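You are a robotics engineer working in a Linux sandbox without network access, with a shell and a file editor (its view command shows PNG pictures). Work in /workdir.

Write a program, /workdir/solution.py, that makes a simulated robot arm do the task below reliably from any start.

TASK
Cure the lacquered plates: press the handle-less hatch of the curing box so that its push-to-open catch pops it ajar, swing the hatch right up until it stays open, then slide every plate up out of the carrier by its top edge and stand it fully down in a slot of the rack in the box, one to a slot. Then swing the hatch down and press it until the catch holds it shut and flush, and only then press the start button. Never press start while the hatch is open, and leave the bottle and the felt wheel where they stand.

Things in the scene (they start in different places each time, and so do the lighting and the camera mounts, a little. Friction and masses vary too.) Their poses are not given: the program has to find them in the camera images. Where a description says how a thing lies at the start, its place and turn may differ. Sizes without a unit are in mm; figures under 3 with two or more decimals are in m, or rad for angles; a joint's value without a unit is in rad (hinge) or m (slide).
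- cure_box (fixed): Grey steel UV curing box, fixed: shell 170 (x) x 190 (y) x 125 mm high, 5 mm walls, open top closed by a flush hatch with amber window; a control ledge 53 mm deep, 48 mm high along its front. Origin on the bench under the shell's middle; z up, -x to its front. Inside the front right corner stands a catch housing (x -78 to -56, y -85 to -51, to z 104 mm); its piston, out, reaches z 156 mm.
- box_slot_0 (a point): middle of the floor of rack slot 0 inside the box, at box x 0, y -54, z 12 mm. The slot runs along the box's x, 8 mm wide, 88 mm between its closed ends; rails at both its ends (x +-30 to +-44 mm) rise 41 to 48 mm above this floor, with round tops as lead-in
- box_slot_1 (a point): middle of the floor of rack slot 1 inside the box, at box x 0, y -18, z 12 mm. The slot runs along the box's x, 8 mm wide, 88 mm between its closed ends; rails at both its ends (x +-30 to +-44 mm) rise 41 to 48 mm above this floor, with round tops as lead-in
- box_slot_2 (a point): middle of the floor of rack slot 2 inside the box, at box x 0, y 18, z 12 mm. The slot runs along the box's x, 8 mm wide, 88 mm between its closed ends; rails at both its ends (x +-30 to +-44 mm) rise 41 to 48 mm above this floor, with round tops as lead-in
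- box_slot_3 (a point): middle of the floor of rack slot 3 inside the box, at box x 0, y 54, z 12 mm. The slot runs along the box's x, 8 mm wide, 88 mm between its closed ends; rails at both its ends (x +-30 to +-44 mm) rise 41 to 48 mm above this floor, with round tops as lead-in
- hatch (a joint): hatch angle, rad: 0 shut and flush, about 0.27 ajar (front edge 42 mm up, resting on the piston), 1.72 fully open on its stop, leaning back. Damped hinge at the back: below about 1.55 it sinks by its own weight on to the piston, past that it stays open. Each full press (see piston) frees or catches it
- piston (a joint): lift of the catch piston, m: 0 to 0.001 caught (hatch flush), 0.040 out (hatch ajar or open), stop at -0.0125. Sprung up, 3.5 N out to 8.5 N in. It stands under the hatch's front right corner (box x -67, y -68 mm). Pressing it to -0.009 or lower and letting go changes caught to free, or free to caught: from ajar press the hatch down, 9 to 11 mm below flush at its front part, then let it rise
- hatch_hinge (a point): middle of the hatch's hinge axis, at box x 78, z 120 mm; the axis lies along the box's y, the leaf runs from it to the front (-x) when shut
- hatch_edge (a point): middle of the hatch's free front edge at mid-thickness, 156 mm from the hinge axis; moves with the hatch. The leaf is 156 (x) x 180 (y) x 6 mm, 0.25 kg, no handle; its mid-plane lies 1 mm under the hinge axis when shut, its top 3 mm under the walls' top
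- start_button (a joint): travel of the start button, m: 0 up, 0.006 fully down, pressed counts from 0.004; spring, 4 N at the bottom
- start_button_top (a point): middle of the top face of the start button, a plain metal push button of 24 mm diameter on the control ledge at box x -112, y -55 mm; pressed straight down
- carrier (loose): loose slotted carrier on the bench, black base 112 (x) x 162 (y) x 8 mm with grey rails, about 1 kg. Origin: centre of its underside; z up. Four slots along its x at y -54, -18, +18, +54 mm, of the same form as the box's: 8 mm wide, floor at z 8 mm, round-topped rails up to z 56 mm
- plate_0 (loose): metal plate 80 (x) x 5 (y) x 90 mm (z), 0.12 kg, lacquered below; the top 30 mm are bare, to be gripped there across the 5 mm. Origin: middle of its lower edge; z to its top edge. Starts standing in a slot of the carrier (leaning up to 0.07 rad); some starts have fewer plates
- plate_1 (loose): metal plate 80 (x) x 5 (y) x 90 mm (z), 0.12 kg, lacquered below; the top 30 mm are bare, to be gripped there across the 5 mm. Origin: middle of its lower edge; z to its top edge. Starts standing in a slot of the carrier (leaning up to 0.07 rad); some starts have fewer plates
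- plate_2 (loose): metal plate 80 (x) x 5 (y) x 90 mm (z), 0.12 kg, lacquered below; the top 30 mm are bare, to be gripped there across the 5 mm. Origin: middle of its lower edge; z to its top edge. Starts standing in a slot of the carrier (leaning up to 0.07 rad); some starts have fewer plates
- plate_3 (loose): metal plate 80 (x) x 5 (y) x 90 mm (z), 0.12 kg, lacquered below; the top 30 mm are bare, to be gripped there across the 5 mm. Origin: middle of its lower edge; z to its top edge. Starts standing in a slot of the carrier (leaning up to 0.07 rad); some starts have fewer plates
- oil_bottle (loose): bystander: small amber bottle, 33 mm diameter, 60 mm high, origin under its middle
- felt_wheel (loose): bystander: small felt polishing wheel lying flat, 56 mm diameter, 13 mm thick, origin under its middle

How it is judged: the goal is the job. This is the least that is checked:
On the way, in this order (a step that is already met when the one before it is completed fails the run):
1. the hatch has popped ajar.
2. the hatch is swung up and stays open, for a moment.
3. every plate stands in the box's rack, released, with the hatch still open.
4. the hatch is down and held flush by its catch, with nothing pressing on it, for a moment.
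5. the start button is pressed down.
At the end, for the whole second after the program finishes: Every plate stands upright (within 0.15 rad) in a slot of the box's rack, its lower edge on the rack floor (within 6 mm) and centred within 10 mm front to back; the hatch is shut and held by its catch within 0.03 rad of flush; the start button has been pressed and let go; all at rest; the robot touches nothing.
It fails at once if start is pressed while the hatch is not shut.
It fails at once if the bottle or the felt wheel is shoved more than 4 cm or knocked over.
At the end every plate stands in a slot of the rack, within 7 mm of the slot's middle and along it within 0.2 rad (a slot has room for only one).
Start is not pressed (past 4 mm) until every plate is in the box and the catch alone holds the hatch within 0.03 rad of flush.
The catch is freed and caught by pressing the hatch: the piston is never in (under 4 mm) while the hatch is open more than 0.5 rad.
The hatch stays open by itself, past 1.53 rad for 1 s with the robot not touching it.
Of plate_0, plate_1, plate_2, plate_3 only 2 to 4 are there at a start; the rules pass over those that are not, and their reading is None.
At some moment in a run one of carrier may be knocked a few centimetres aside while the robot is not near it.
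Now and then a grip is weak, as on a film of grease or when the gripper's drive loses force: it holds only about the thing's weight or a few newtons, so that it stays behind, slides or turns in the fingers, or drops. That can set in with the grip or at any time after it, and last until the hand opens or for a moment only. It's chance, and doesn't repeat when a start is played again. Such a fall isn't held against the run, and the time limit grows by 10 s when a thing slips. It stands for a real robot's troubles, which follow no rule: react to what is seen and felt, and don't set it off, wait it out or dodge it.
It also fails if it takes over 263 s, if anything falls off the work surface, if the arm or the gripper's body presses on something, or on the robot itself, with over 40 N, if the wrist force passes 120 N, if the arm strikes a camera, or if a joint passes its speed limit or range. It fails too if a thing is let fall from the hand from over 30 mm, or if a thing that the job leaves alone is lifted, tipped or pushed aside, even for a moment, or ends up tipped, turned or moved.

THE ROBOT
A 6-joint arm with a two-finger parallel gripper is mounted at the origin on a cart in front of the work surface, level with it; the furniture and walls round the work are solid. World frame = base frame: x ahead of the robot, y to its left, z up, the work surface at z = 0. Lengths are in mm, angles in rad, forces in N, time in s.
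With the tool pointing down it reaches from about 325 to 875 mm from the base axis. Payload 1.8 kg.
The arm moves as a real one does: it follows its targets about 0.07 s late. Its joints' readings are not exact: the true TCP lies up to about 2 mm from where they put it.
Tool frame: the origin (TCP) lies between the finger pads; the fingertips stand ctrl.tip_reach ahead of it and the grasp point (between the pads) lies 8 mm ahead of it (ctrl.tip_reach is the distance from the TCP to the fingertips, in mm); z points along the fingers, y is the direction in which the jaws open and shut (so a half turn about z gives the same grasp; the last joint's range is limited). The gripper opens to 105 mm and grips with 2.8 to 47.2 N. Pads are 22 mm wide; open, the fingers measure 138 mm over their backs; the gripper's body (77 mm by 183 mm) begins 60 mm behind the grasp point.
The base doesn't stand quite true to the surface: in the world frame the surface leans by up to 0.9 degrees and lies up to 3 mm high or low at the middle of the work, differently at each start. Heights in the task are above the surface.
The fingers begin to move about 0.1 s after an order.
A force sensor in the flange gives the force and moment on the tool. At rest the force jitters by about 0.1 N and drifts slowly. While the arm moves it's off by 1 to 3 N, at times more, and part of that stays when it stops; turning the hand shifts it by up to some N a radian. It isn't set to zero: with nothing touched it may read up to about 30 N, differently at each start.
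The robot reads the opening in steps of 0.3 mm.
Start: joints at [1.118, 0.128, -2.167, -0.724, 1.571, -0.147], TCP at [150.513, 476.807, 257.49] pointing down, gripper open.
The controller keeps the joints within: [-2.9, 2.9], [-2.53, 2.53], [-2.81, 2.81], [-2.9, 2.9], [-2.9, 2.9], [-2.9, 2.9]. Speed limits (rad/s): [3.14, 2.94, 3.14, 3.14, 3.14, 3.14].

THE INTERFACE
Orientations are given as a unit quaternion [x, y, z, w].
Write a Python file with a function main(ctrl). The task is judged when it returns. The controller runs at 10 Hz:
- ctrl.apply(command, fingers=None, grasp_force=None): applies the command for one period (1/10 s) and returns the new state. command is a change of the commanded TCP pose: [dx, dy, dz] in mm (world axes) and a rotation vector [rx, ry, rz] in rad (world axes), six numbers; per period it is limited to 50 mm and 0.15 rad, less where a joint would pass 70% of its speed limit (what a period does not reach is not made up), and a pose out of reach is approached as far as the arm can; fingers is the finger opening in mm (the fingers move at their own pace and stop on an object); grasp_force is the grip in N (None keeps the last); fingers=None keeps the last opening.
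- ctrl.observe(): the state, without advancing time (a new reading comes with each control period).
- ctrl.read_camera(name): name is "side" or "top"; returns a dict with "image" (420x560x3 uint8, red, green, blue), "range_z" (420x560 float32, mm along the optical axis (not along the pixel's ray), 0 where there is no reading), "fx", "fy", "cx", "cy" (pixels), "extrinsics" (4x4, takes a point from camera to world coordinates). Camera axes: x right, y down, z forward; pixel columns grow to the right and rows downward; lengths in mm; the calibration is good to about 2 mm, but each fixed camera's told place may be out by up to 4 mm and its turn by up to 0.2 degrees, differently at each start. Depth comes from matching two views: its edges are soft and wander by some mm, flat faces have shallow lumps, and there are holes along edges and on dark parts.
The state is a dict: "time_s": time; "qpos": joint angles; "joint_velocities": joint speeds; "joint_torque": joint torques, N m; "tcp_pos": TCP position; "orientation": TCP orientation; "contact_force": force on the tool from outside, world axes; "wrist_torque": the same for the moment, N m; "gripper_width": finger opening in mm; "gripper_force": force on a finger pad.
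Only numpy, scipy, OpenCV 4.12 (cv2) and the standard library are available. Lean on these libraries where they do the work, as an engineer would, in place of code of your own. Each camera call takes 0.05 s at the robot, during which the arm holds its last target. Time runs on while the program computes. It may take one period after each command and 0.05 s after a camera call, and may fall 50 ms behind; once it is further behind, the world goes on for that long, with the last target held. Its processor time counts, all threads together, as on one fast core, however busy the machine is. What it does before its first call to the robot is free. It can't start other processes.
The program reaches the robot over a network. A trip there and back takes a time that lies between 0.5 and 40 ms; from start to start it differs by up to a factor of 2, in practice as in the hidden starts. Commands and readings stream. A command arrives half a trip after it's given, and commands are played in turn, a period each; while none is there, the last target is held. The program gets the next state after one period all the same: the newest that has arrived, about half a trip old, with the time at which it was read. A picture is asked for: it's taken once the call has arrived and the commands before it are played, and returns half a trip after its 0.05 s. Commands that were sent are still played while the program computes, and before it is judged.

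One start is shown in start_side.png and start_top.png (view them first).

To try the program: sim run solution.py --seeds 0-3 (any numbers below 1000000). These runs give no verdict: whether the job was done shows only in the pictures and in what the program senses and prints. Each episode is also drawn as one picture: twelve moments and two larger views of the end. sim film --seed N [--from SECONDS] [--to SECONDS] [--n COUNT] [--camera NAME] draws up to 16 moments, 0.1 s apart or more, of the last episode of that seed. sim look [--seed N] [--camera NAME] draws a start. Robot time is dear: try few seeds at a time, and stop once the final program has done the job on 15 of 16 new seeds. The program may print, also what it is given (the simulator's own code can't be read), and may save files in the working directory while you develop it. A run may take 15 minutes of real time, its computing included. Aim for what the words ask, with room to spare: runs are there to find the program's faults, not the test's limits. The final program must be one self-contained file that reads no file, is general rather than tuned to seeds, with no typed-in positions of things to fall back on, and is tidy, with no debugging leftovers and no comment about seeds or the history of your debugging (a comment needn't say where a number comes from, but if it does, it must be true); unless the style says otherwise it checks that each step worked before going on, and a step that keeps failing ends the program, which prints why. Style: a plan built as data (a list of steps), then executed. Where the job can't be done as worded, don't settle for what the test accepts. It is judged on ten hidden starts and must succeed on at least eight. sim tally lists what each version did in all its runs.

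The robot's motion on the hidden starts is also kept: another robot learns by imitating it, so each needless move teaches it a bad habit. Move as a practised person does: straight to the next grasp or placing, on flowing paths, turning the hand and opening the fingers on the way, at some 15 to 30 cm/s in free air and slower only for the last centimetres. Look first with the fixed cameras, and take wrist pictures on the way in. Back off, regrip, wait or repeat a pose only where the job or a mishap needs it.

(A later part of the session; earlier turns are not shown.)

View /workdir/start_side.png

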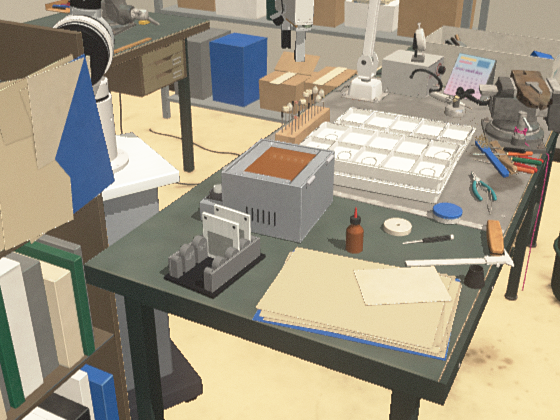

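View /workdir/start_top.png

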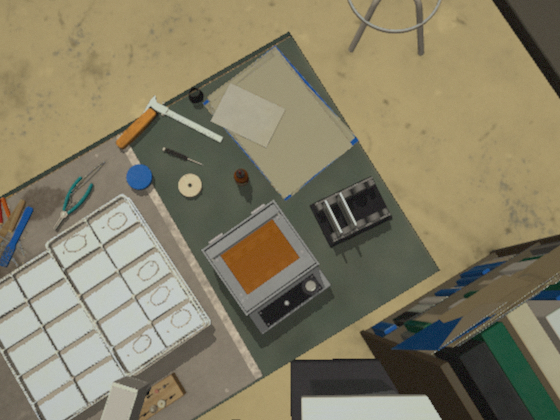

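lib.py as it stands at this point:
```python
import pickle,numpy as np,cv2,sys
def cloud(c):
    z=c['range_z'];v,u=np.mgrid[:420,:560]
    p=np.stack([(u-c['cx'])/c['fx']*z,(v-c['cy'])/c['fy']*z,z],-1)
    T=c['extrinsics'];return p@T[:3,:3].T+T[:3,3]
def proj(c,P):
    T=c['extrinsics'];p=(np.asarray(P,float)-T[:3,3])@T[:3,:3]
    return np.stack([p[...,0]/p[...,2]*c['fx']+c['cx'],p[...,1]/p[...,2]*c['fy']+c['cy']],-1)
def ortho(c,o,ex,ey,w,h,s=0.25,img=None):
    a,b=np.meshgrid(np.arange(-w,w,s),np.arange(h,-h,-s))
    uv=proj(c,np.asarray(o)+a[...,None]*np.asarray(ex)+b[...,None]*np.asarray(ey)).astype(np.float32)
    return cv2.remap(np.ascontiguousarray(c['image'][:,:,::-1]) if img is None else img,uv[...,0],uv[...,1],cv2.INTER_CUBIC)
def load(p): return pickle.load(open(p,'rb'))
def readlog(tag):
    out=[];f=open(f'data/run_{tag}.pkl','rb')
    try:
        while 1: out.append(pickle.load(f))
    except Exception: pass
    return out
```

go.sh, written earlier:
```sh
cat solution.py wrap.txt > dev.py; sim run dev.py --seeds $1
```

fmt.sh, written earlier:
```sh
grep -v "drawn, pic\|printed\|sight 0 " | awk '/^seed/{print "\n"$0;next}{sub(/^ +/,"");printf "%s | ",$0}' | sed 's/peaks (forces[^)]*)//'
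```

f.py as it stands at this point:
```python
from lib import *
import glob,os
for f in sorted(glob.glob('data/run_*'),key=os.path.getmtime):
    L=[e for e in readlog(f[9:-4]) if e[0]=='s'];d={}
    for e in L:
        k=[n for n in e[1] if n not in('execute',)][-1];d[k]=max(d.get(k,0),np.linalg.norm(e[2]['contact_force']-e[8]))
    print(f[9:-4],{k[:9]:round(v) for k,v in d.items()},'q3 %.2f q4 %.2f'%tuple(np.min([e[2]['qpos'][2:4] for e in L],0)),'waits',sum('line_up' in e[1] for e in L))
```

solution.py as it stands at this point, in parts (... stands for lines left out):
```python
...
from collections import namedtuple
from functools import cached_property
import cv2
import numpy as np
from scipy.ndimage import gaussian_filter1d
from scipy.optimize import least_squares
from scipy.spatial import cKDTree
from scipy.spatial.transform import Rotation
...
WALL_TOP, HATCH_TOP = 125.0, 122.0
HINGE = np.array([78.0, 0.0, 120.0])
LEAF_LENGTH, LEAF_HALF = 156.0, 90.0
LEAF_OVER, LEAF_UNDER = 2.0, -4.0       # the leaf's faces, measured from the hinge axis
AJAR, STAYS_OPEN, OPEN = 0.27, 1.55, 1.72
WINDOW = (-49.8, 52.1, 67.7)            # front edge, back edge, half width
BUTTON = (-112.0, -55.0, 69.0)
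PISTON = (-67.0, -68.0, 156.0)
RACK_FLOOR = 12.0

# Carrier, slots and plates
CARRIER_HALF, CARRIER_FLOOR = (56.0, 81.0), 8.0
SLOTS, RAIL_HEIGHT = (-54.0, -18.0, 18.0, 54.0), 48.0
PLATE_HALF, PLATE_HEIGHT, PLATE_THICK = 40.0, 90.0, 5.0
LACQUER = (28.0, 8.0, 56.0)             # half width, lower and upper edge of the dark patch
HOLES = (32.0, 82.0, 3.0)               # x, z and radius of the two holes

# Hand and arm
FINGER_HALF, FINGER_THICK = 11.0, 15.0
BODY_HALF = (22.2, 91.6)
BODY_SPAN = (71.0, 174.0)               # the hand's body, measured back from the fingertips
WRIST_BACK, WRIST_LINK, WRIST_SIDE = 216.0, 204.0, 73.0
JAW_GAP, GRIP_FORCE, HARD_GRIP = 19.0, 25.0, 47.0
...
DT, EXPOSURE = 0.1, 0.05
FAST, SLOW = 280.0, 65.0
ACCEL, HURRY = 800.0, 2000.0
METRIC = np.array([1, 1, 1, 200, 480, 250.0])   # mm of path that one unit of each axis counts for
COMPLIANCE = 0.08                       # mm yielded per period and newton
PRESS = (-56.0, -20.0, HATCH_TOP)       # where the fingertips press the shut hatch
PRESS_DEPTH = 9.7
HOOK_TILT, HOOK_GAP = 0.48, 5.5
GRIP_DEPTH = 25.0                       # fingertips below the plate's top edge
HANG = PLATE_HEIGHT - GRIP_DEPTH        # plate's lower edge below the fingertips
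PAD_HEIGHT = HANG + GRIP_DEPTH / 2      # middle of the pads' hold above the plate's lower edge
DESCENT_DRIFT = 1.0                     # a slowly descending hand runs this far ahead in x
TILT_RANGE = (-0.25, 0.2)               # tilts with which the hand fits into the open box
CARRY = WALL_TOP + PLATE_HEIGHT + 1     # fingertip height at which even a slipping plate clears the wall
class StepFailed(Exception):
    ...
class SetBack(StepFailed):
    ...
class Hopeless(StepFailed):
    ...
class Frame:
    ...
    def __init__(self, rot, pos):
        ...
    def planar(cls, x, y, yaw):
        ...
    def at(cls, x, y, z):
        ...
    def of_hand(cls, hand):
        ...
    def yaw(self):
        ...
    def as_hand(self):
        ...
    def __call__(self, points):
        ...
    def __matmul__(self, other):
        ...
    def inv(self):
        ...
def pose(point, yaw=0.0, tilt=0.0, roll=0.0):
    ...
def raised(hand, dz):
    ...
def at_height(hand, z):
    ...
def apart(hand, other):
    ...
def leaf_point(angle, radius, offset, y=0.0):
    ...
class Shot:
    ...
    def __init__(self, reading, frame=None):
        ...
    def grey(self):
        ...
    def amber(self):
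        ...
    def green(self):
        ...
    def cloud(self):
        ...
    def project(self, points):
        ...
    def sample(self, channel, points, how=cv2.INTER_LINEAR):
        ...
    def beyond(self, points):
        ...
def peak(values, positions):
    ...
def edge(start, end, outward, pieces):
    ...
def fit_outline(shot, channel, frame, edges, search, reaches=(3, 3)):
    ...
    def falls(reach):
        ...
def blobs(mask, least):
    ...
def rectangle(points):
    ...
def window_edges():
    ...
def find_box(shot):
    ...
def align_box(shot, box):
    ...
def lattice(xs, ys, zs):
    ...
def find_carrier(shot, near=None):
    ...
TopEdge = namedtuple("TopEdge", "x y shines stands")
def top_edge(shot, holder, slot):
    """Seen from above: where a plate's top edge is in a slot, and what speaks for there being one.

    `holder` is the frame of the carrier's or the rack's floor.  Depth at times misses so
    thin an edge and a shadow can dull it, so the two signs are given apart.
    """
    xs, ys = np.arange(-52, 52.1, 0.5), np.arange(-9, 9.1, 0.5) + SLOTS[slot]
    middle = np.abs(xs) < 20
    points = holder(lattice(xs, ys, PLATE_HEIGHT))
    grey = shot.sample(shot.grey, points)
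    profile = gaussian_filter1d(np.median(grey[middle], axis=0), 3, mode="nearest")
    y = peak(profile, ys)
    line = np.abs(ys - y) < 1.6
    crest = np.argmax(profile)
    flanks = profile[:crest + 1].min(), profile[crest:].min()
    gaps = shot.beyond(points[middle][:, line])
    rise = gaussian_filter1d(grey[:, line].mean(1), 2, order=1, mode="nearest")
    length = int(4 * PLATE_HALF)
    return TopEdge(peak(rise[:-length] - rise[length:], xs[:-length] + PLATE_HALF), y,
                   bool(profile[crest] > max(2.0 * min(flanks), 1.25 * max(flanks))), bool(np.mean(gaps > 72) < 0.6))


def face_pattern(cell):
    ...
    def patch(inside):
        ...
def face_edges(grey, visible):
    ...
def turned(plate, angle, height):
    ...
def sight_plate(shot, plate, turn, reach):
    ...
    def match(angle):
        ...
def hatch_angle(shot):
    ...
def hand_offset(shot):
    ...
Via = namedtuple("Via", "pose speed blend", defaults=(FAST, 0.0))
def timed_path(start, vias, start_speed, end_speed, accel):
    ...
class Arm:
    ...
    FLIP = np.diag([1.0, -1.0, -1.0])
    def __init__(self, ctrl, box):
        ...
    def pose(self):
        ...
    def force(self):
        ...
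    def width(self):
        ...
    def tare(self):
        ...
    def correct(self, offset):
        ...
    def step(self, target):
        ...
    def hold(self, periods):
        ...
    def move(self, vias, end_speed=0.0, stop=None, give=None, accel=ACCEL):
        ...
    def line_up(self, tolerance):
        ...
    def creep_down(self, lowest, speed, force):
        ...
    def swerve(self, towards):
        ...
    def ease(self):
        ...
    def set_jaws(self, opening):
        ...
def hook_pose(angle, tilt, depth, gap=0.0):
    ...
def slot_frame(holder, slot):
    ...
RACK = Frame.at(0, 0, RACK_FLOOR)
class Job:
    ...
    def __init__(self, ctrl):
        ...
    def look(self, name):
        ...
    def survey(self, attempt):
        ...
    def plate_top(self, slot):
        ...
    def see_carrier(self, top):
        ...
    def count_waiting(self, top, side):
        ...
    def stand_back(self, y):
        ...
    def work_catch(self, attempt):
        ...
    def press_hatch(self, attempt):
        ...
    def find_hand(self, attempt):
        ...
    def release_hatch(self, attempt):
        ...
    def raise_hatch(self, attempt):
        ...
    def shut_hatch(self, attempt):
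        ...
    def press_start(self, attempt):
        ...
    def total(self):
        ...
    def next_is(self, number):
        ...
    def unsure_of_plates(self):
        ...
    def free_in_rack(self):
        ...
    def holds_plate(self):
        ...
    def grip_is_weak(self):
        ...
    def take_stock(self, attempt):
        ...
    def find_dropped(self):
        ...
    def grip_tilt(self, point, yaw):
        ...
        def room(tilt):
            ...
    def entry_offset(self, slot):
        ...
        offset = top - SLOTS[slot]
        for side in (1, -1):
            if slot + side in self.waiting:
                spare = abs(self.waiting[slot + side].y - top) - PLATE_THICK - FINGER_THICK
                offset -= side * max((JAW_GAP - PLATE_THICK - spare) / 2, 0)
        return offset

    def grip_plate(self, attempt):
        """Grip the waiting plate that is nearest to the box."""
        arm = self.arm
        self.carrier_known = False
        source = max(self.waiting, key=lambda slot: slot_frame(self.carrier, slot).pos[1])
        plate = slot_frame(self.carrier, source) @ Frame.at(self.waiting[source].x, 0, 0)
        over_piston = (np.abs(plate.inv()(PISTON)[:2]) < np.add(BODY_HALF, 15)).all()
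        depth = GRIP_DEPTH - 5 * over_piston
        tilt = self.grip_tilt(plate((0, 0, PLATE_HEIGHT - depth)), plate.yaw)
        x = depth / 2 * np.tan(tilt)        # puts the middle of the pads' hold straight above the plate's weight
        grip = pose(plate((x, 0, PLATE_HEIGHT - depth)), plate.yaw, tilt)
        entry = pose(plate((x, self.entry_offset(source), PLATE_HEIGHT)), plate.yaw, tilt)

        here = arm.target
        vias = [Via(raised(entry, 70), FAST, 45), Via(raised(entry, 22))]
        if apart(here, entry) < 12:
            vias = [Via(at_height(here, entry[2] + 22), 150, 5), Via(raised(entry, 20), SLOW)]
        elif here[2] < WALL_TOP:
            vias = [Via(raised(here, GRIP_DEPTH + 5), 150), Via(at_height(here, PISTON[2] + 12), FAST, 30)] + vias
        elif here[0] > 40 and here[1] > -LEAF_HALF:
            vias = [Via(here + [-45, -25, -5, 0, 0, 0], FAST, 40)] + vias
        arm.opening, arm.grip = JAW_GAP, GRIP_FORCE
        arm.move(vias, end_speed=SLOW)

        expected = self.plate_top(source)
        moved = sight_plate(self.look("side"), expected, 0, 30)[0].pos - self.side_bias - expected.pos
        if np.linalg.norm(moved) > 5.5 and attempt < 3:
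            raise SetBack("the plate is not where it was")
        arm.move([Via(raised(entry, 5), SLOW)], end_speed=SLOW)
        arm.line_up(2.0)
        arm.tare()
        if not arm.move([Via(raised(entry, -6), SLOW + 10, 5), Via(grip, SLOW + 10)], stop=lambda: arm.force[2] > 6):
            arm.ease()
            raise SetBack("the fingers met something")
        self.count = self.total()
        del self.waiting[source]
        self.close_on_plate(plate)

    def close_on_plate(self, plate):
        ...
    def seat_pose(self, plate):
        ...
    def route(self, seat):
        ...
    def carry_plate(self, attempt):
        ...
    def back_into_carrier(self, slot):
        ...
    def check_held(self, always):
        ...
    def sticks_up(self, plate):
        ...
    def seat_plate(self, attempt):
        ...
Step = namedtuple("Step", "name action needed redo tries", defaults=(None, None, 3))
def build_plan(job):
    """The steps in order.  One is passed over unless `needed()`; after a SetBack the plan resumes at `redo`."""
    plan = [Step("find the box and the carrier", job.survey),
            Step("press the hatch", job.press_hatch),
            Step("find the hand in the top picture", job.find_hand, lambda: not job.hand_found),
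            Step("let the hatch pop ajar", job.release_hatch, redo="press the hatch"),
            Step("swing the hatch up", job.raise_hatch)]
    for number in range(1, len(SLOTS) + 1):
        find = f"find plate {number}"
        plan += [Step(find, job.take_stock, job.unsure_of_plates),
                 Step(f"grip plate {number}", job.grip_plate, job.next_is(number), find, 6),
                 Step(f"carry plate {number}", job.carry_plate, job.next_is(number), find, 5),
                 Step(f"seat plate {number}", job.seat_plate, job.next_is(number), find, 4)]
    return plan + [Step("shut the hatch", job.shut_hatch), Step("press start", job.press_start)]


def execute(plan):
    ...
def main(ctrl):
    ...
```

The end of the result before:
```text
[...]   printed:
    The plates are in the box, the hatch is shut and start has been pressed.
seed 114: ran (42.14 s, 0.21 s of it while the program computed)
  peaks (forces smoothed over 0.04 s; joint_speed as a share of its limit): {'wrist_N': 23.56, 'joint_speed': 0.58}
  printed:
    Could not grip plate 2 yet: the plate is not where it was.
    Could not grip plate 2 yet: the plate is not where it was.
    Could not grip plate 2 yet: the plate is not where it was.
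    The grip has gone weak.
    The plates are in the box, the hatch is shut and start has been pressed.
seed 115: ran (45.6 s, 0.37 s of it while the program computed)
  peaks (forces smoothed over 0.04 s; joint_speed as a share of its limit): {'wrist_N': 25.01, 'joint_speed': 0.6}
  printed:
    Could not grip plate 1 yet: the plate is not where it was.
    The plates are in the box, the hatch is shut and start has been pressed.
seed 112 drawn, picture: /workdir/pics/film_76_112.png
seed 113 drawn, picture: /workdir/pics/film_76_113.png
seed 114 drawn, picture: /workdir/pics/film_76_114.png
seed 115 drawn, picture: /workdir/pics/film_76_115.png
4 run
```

```bash
cd /workdir && sed -i 's/if reach>=30: print(.    sight.,turn/if reach>=30: print("    look",turn/' wrap.txt && sh go.sh 114 | sh fmt.sh
```

View /workdir/pics/film_76_114.png

```text

seed 114: ran (42.01 s, 0.28 s of it while the program computed)
: {'wrist_N': 23.87, 'joint_speed': 0.58} | LOG 350249 | box [475. 261.   1.] plates [0, 3] bias [-0.3 -0.   1.2] | catch 112.3 10N | look 0 [-3.16  1.4  -0.  ] 0.65 | look 0.4 [-4.45 -0.35  0.  ] 0.83 | seat 1 [-0.6  0.6 -1.3] tilt -0.20 z 79 | look 0 [10.51  1.47 -0.  ] 0.73 | Could not grip plate 2 yet: the plate is not where it was. | look 0 [10.4   1.47 -0.  ] 0.73 | Could not grip plate 2 yet: the plate is not where it was. | look 0 [10.31  1.49 -0.  ] 0.73 | Could not grip plate 2 yet: the plate is not where it was. | look 0 [10.3   1.49 -0.  ] 0.72 | look 0.4 [9.21 1.08 0.01] 0.67 | seat 0 [-0.6  1.   2.3] tilt -0.25 z 78 | catch 112.4 9N | The plates are in the box, the hatch is shut and start has been pressed. | 1 run |
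```

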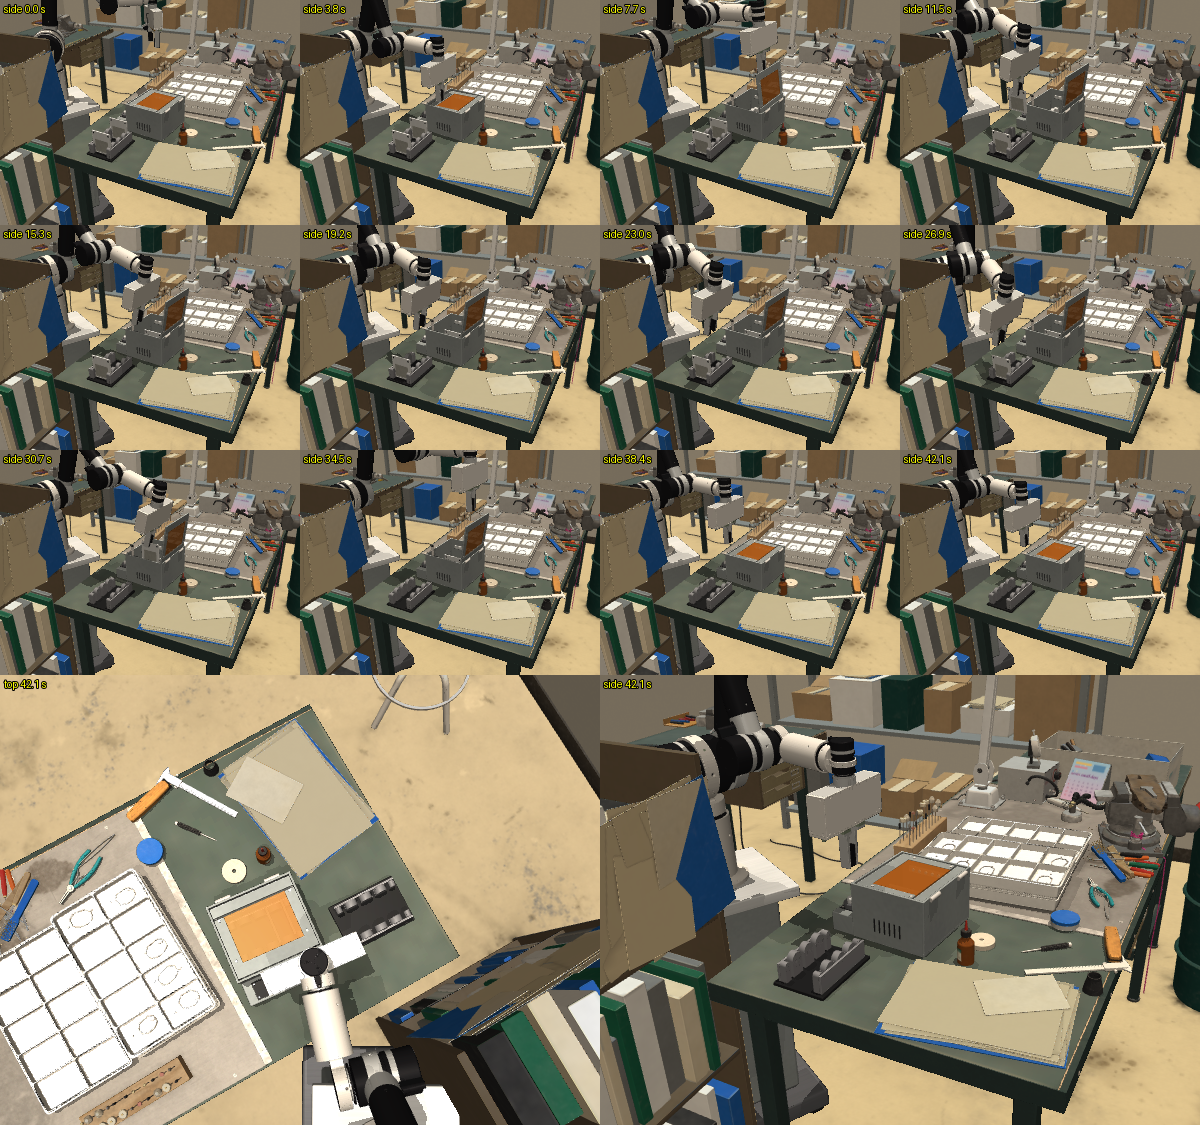

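```bash
cd /workdir && cat > e.py <<'E'
from lib import *
import glob, solution as S
np.set_printoptions(precision=1,suppress=True,linewidth=220)
C=[e for e in readlog(sys.argv[1]) if e[0]=='c']
box=S.find_box(S.Shot(C[0][4]));ims=[];car=None
for e in C:
    if e[3]!='top' or 'find_hand' in e[1]: continue
    sh=S.Shot(e[4],box);c=S.find_carrier(sh,car)
    if c is None: continue
    car=c@S.Frame.at(0,0,8)
    print(e[2]['time_s'],car.pos,[(k,round(t.x,1),round(t.y-S.SLOTS[k],1)) for k in range(4) for t in [S.top_edge(sh,car,k)] if t.shines and t.stands])
    P=car(S.lattice(np.arange(-60,60,.4),np.arange(-80,80,.4),90)).transpose(1,0,2)
    px=sh.project(P).astype(np.float32);im=cv2.remap(sh.image[...,::-1].copy(),px,None,cv2.INTER_CUBIC)
    for x in(-40,40): im[::8,int((x+60)/.4)]=(0,0,255)
    ims.append(im)
cv2.imwrite('a.png',np.hstack(ims[:4]))
E
python3 e.py 350249
```

View /workdir/a.png

```text
0.0667 [ -59.3 -227.8    8. ] [(0, np.float64(0.3), np.float64(0.6)), (3, np.float64(1.4), np.float64(0.9))]
8.1583 [ -59.3 -227.3    8. ] [(0, np.float64(-9.8), np.float64(0.1)), (3, np.float64(3.8), np.float64(0.3))]
14.3833 [ -59.3 -227.6    8. ] [(0, np.float64(-10.2), np.float64(0.4))]
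18.15 [ -59.2 -227.6    8. ] [(0, np.float64(-10.1), np.float64(0.4))]
21.775 [ -59.3 -227.6    8. ] [(0, np.float64(-9.8), np.float64(0.4))]
25.4 [ -59.4 -227.7    8. ] [(0, np.float64(-10.0), np.float64(0.4))]
32.9083 [ -59.4 -227.6    8. ] []
```

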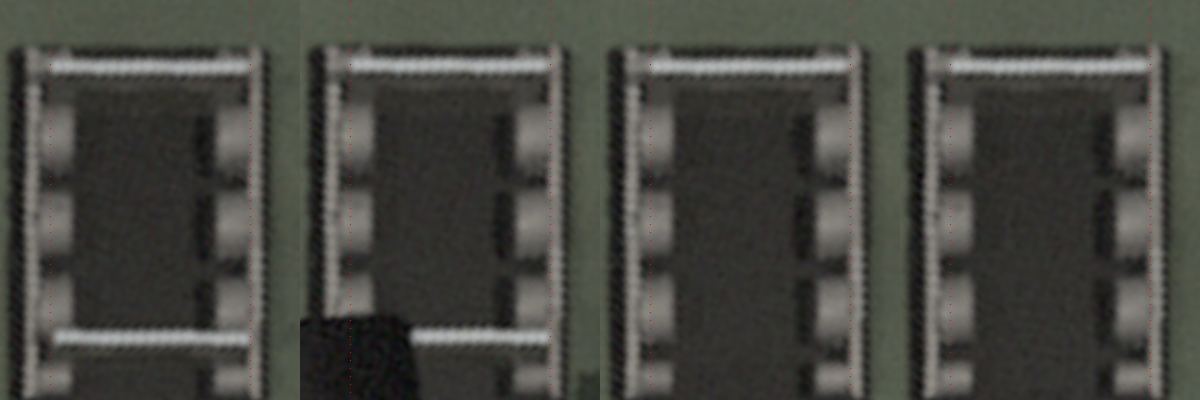

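```bash
cd /workdir && cp solution.py prev.py && python3 - <<'E'
s=open('solution.py').read()
s=s.replace("xs, ys = np.arange(-52, 52.1, 0.5), np.arange(-9, 9.1, 0.5) + SLOTS[slot]","xs, ys = np.arange(-SLOT_HALF, SLOT_HALF + 0.1, 0.5), np.arange(-9, 9.1, 0.5) + SLOTS[slot]")
s=s.replace("SLOTS, RAIL_HEIGHT = (-54.0, -18.0, 18.0, 54.0), 48.0","SLOTS, SLOT_HALF, RAIL_HEIGHT = (-54.0, -18.0, 18.0, 54.0), 44.0, 48.0")
s=s.replace("> 5.5 and attempt < 3","> 5.5 and attempt < 2")
open('solution.py','w').write(s)
E
cat > e2.py <<'E'
from lib import *
import glob, solution as S, prev as P
E=[]
for p in sorted(glob.glob('data/run_*')+glob.glob('old/run_*')):
    out=[];f=open(p,'rb')
    try:
        while 1: out.append(pickle.load(f))
    except Exception: pass
    C=[e for e in out if e[0]=='c'];box=S.find_box(S.Shot(C[0][4]));sb=S.align_box(S.Shot(C[1][4]),box);car=None;last=None;row=[]
    for e in C:
        if e[3]=='top' and 'find_hand' not in e[1]:
            sh=S.Shot(e[4],box);c=S.find_carrier(sh,car)
            if c is not None: car=c@S.Frame.at(0,0,8);last=sh
        if e[3]=='side' and 'grip_plate' in e[1]:
            ks=[k for k in range(4) for t in [S.top_edge(last,car,k)] if t.shines and t.stands]
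            if not ks: continue
            k=max(ks);a,b=P.top_edge(last,car,k),S.top_edge(last,car,k);pl=car@S.Frame.at(0,b.y,0)
            x=(pl.inv()@S.sight_plate(S.Shot(e[4],sb),pl,0,30)[0]).pos[0]
            row.append('%.1f/%.1f/%.1f'%(a.x,b.x,x));E.append((a.x-x,b.x-x))
    print(p[-10:-4],*row)
E=np.abs(E);print(E.mean(0),E.max(0),len(E))
E
python3 e2.py
```

```text
327239 0.0/0.0/-0.1 -0.4/-0.4/-0.1 -0.5/-0.5/-0.4
332667 1.6/1.6/-0.6 -0.7/-0.7/-1.2 -1.0/-1.0/-2.1
332902 -0.3/-0.3/-0.9 0.0/0.0/0.5 -0.5/-0.5/-0.0
344405 0.7/0.7/-1.2 0.1/0.1/-1.3
350249 3.8/0.0/0.5 -10.2/0.7/0.3 -10.1/0.3/0.3 -9.8/0.4/0.4 -10.0/-0.4/0.2
357361 -0.1/-0.1/-0.6 -0.7/-0.7/-1.2 -0.8/-0.8/-0.4
359013 0.1/0.1/-0.2 1.0/1.0/0.0 0.1/0.1/-0.5
369120 0.5/0.5/-0.3 1.9/1.7/0.1
381328 -0.3/-0.3/0.1 -1.1/-1.1/-0.0
334353 0.5/0.5/-1.7 -0.6/-0.6/-2.0 0.4/0.4/-2.6 1.5/1.5/-2.6
350358 0.0/0.0/0.1 -0.5/-0.5/-0.0 -0.2/-0.2/0.1
353623 -1.2/-1.2/-0.7 1.0/1.0/0.5 -0.8/-0.8/-0.5
378203 1.1/1.1/0.3 1.0/1.0/0.3 1.2/1.2/0.7
[1.94686723 0.84063255] [10.4624198  4.0692104] 39
```

```bash
cd /workdir && rm prev.py; awk 'length>120' solution.py; sim run solution.py --seeds 116-119 | sh fmt.sh
```

```bash
cd /workdir && sim run solution.py --seeds 120-123 | sh fmt.sh
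```

```text

seed 116: ran (44.62 s, 0.37 s of it while the program computed)
: {'wrist_N': 25.03, 'joint_speed': 0.62} | The plates are in the box, the hatch is shut and start has been pressed. | 
seed 117: ran (37.14 s, 0.26 s of it while the program computed)
: {'wrist_N': 20.37, 'joint_speed': 0.63} | The plates are in the box, the hatch is shut and start has been pressed. | 
seed 118: ran (44.45 s, 0.35 s of it while the program computed)
: {'wrist_N': 13.53, 'joint_speed': 0.59} | The plates are in the box, the hatch is shut and start has been pressed. | 
seed 119: ran (36.82 s, 0.33 s of it while the program computed)
: {'wrist_N': 17.64, 'joint_speed': 0.57} | The plates are in the box, the hatch is shut and start has been pressed. | 4 run |
```

```text

seed 120: ran (36.98 s, 0.33 s of it while the program computed)
: {'wrist_N': 21.5, 'joint_speed': 0.51} | The plates are in the box, the hatch is shut and start has been pressed. | 
seed 121: ran (36.7 s, 0.31 s of it while the program computed)
: {'wrist_N': 26.05, 'joint_speed': 0.61} | The plates are in the box, the hatch is shut and start has been pressed. | 
seed 122: ran (30.09 s, 0.23 s of it while the program computed)
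: {'wrist_N': 22.49, 'joint_speed': 0.61} | The plates are in the box, the hatch is shut and start has been pressed. | 
seed 123: ran (45.39 s, 0.41 s of it while the program computed)
: {'wrist_N': 20.23, 'joint_speed': 0.59} | The plates are in the box, the hatch is shut and start has been pressed. | 4 run |
```

```bash
cd /workdir && sim run solution.py --seeds 124-127 | sh fmt.sh
```

```bash
cd /workdir && sim run solution.py --seeds 128-131 | sh fmt.sh
```

```text

seed 124: ran (29.82 s, 0.23 s of it while the program computed)
: {'wrist_N': 19.35, 'joint_speed': 0.55} | The plates are in the box, the hatch is shut and start has been pressed. | 
seed 125: ran (30.42 s, 0.23 s of it while the program computed)
: {'wrist_N': 16.54, 'joint_speed': 0.59} | The plates are in the box, the hatch is shut and start has been pressed. | 
seed 126: ran (44.72 s, 0.38 s of it while the program computed)
: {'wrist_N': 19.69, 'joint_speed': 0.55} | The grip has gone weak. | The plates are in the box, the hatch is shut and start has been pressed. | 
seed 127: ran (44.41 s, 0.37 s of it while the program computed)
: {'wrist_N': 23.27, 'joint_speed': 0.6} | The plates are in the box, the hatch is shut and start has been pressed. | 4 run |
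```

```text

seed 128: ran (44.41 s, 0.38 s of it while the program computed)
: {'wrist_N': 21.4, 'joint_speed': 0.5} | The plates are in the box, the hatch is shut and start has been pressed. | 
seed 129: ran (36.43 s, 0.33 s of it while the program computed)
: {'wrist_N': 16.47, 'joint_speed': 0.53} | The plates are in the box, the hatch is shut and start has been pressed. | 
seed 130: ran (32.92 s, 0.24 s of it while the program computed)
: {'wrist_N': 20.34, 'joint_speed': 0.61} | Could not grip plate 1 yet: the plate is not where it was. | The plates are in the box, the hatch is shut and start has been pressed. | 
seed 131: ran (36.73 s, 0.28 s of it while the program computed)
: {'wrist_N': 23.27, 'joint_speed': 0.56} | The plates are in the box, the hatch is shut and start has been pressed. | 4 run |
```

```bash
cd /workdir && python3 - <<'E'
import cv2,glob,numpy as np,os
T=[]
for s in range(116,132):
    p=max(glob.glob(f'pics/film_*_{s}.png'),key=os.path.getmtime);im=cv2.imread(p)[675:]
    t=cv2.resize(im[170:420,700:1075],(375,250));cv2.putText(t,str(s),(5,20),0,.7,(0,255,255),2);T.append(t)
cv2.imwrite('a.png',np.vstack([np.hstack(T[i:i+4]) for i in range(0,16,4)]))
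E
sim film --seed 130 --from 7 --to 13.5 --n 8 --camera top; sim tally | tail -12
```

View /workdir/a.png

```text
picture: /workdir/pics/part_3_130.png
version 6, dev.py: 8 runs, on seeds 2-9; peak wrist force 85 N, highest fall 33 mm, largest shift of a thing to be left alone 46 mm
version 7, dev.py: 3 runs, on seeds 2-4; peak wrist force 35 N, highest fall 0 mm, largest shift of a thing to be left alone 7 mm
version 8, dev.py: 8 runs, on seeds 5-12; peak wrist force 24 N, highest fall 0 mm, largest shift of a thing to be left alone 43 mm
version 9, dev.py: 6 runs, on seeds 2-7; peak wrist force 12 N, highest fall 85 mm, largest shift of a thing to be left alone 28 mm
version 10, dev.py: 12 runs, on seeds 20-31; peak wrist force 24 N, highest fall 0 mm, largest shift of a thing to be left alone 71 mm
version 11, dev.py: 5 runs, on seeds 20-24; peak wrist force 50 N, highest fall 61 mm, largest shift of a thing to be left alone 63 mm
version 12, dev.py: 3 runs, on seeds 27-29; peak wrist force 22 N, highest fall 0 mm, largest shift of a thing to be left alone 1 mm
version 13, dev.py: 4 runs, on seeds 100-103; peak wrist force 35 N, highest fall 0 mm, largest shift of a thing to be left alone 59 mm
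version 14, dev.py: 8 runs, on seeds 104-111; peak wrist force 23 N, highest fall 0 mm, largest shift of a thing to be left alone 71 mm
version 15, solution.py: 4 runs, on seeds 112-115; peak wrist force 25 N, highest fall 0 mm, largest shift of a thing to be left alone 47 mm
version 16, dev.py: 1 runs, on seeds 114; peak wrist force 24 N, highest fall 0 mm, largest shift of a thing to be left alone 0 mm
version 17, solution.py as it stands: 16 runs, on seeds 116-131; peak wrist force 26 N, highest fall 0 mm, largest shift of a thing to be left alone 68 mm
```

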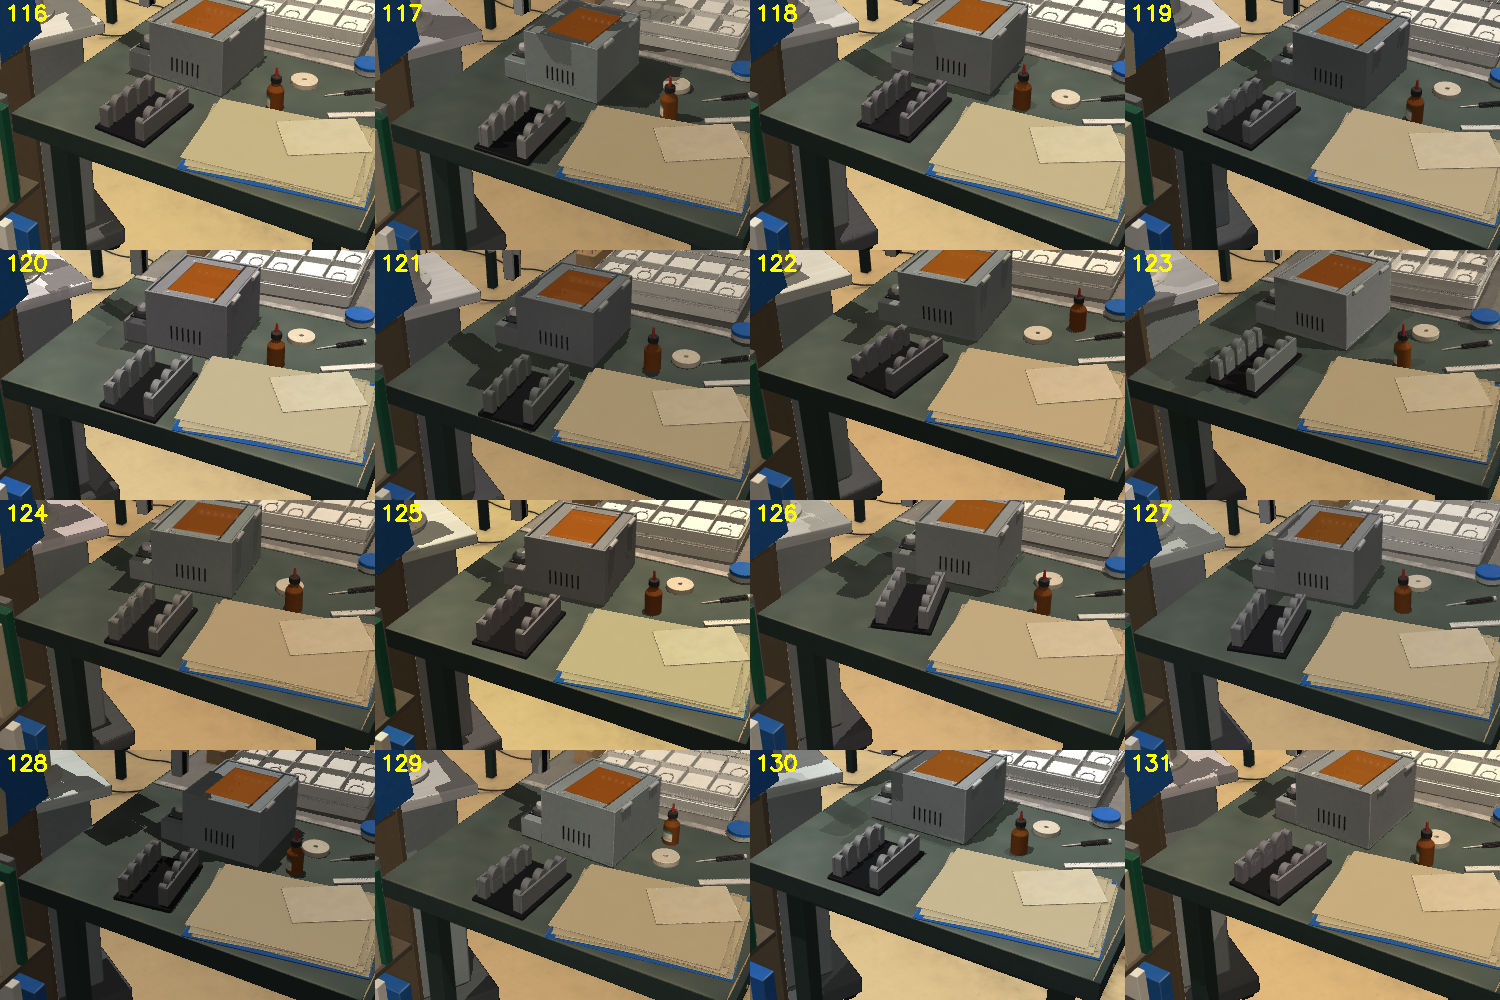

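```bash
cd /workdir && cat > k.py <<'E'
from lib import *
import glob, solution as S
for p in sorted(glob.glob('data/run_*')+glob.glob('old/run_*')):
    out=[];f=open(p,'rb')
    try:
        while 1: out.append(pickle.load(f))
    except Exception: pass
    C=[e for e in out if e[0]=='c' and e[3]=='top' and 'find_hand' not in e[1]];box=S.find_box(S.Shot(C[0][4]));car=None;P=[]
    for e in C:
        c=S.find_carrier(S.Shot(e[4],box),car)
        if c is not None: car=c;P.append(c([(x,y,0) for x in(-56,56) for y in(-81,81)]))
    print(p[-10:-4],[round(float(np.linalg.norm(q-P[0],axis=1).max())) for q in P])
E
python3 k.py
```

View /workdir/pics/part_3_130.png

```text
327239 [0, 1, 1, 2, 2]
332667 [0, 1, 1, 1, 1]
332902 [0, 1, 0, 0, 1]
344405 [0, 0, 0, 0]
350249 [0, 1, 1, 1, 0, 1, 1]
357361 [0, 1, 2, 32, 33]
359013 [0, 1, 1, 1, 47]
369120 [0, 0, 0, 0]
381328 [0, 1, 1, 1]
334353 [0, 0, 0, 34, 34, 34]
350358 [0, 1, 1, 0, 1]
353623 [0, 1, 0, 30, 31]
378203 [0, 0, 0, 1, 2]
```

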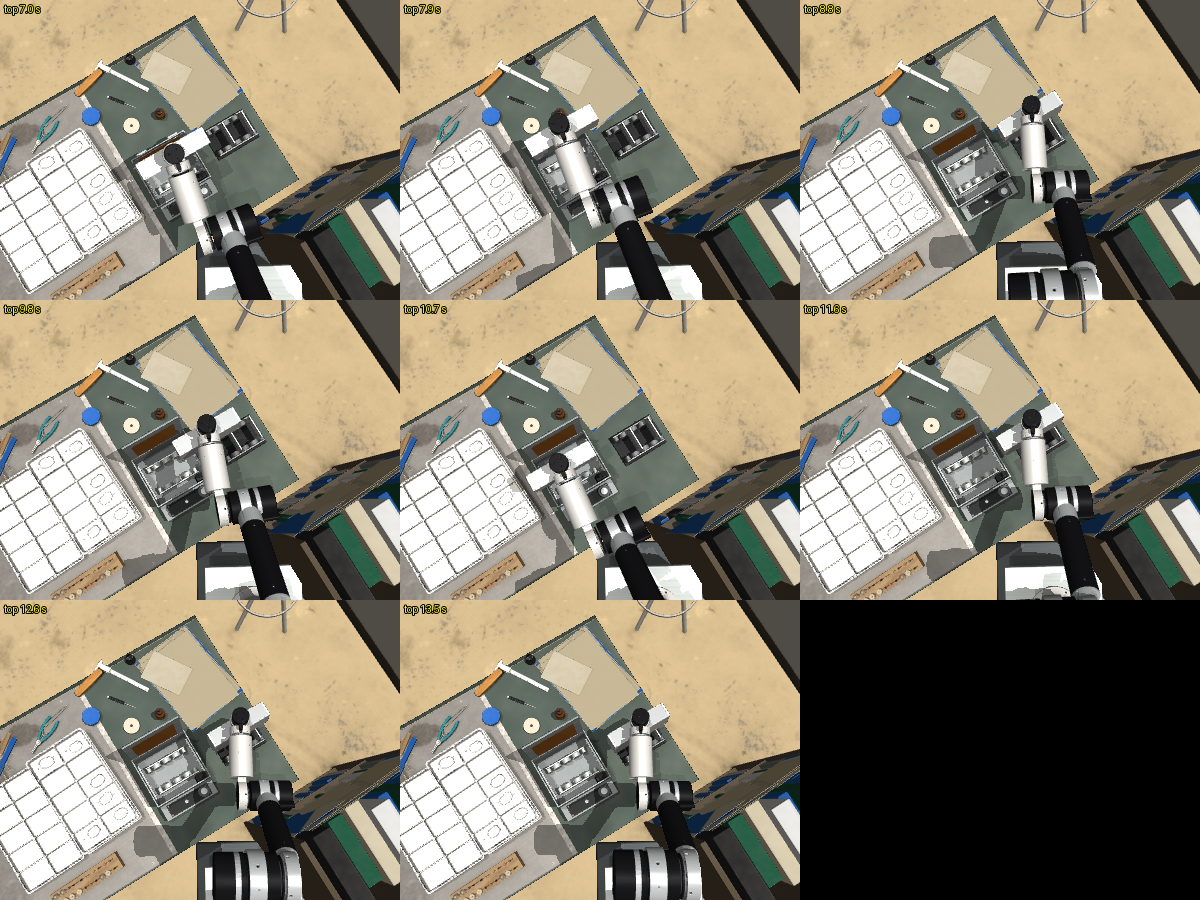

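```bash
cd /workdir && python3 - <<'E'
import cv2,glob,numpy as np,os,pickle
tags={100:353623,101:334353,102:378203,103:350358,104:359013,105:369120,106:327239,107:357361,108:332902,109:344405,110:332667,111:381328}
T=[]
for s,t in tags.items():
    a=pickle.load(open(glob.glob(f'[do]*/run_{t}.pkl')[0],'rb'))[4]['image']
    p=max(glob.glob(f'pics/film_*_{s}.png'),key=os.path.getmtime);b=cv2.cvtColor(cv2.imread(p)[675:,:600],cv2.COLOR_BGR2GRAY)
    a=cv2.resize(cv2.cvtColor(a,cv2.COLOR_RGB2GRAY),(600,450));a=np.uint8(np.clip(a*(np.median(b)/np.median(a)),0,255))
    t=cv2.resize(np.dstack([b,b,a])[130:330,170:470],(375,250));cv2.putText(t,str(s),(5,20),0,.7,(0,255,255),2);T.append(t)
cv2.imwrite('a.png',np.vstack([np.hstack(T[i:i+4]) for i in range(0,12,4)]))
E
```

View /workdir/a.png

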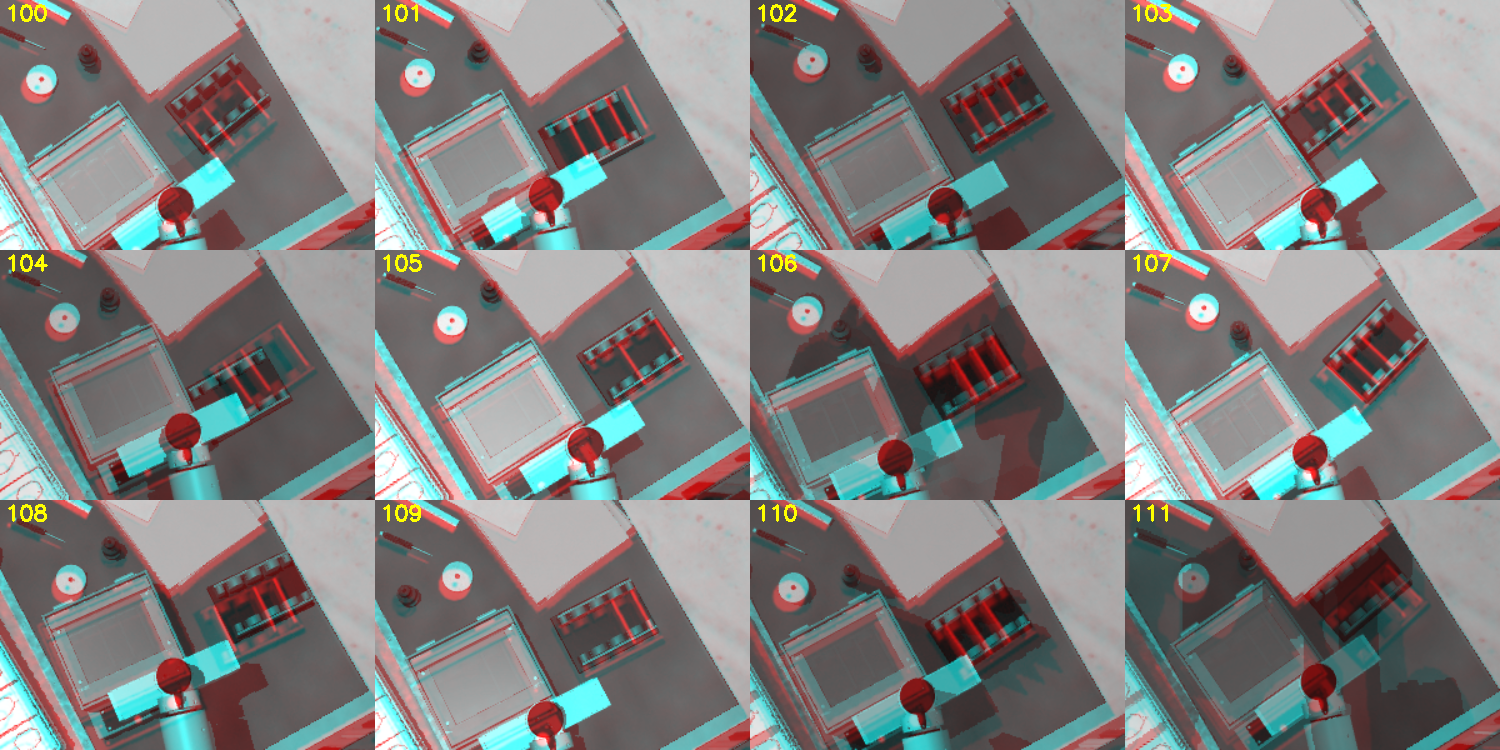

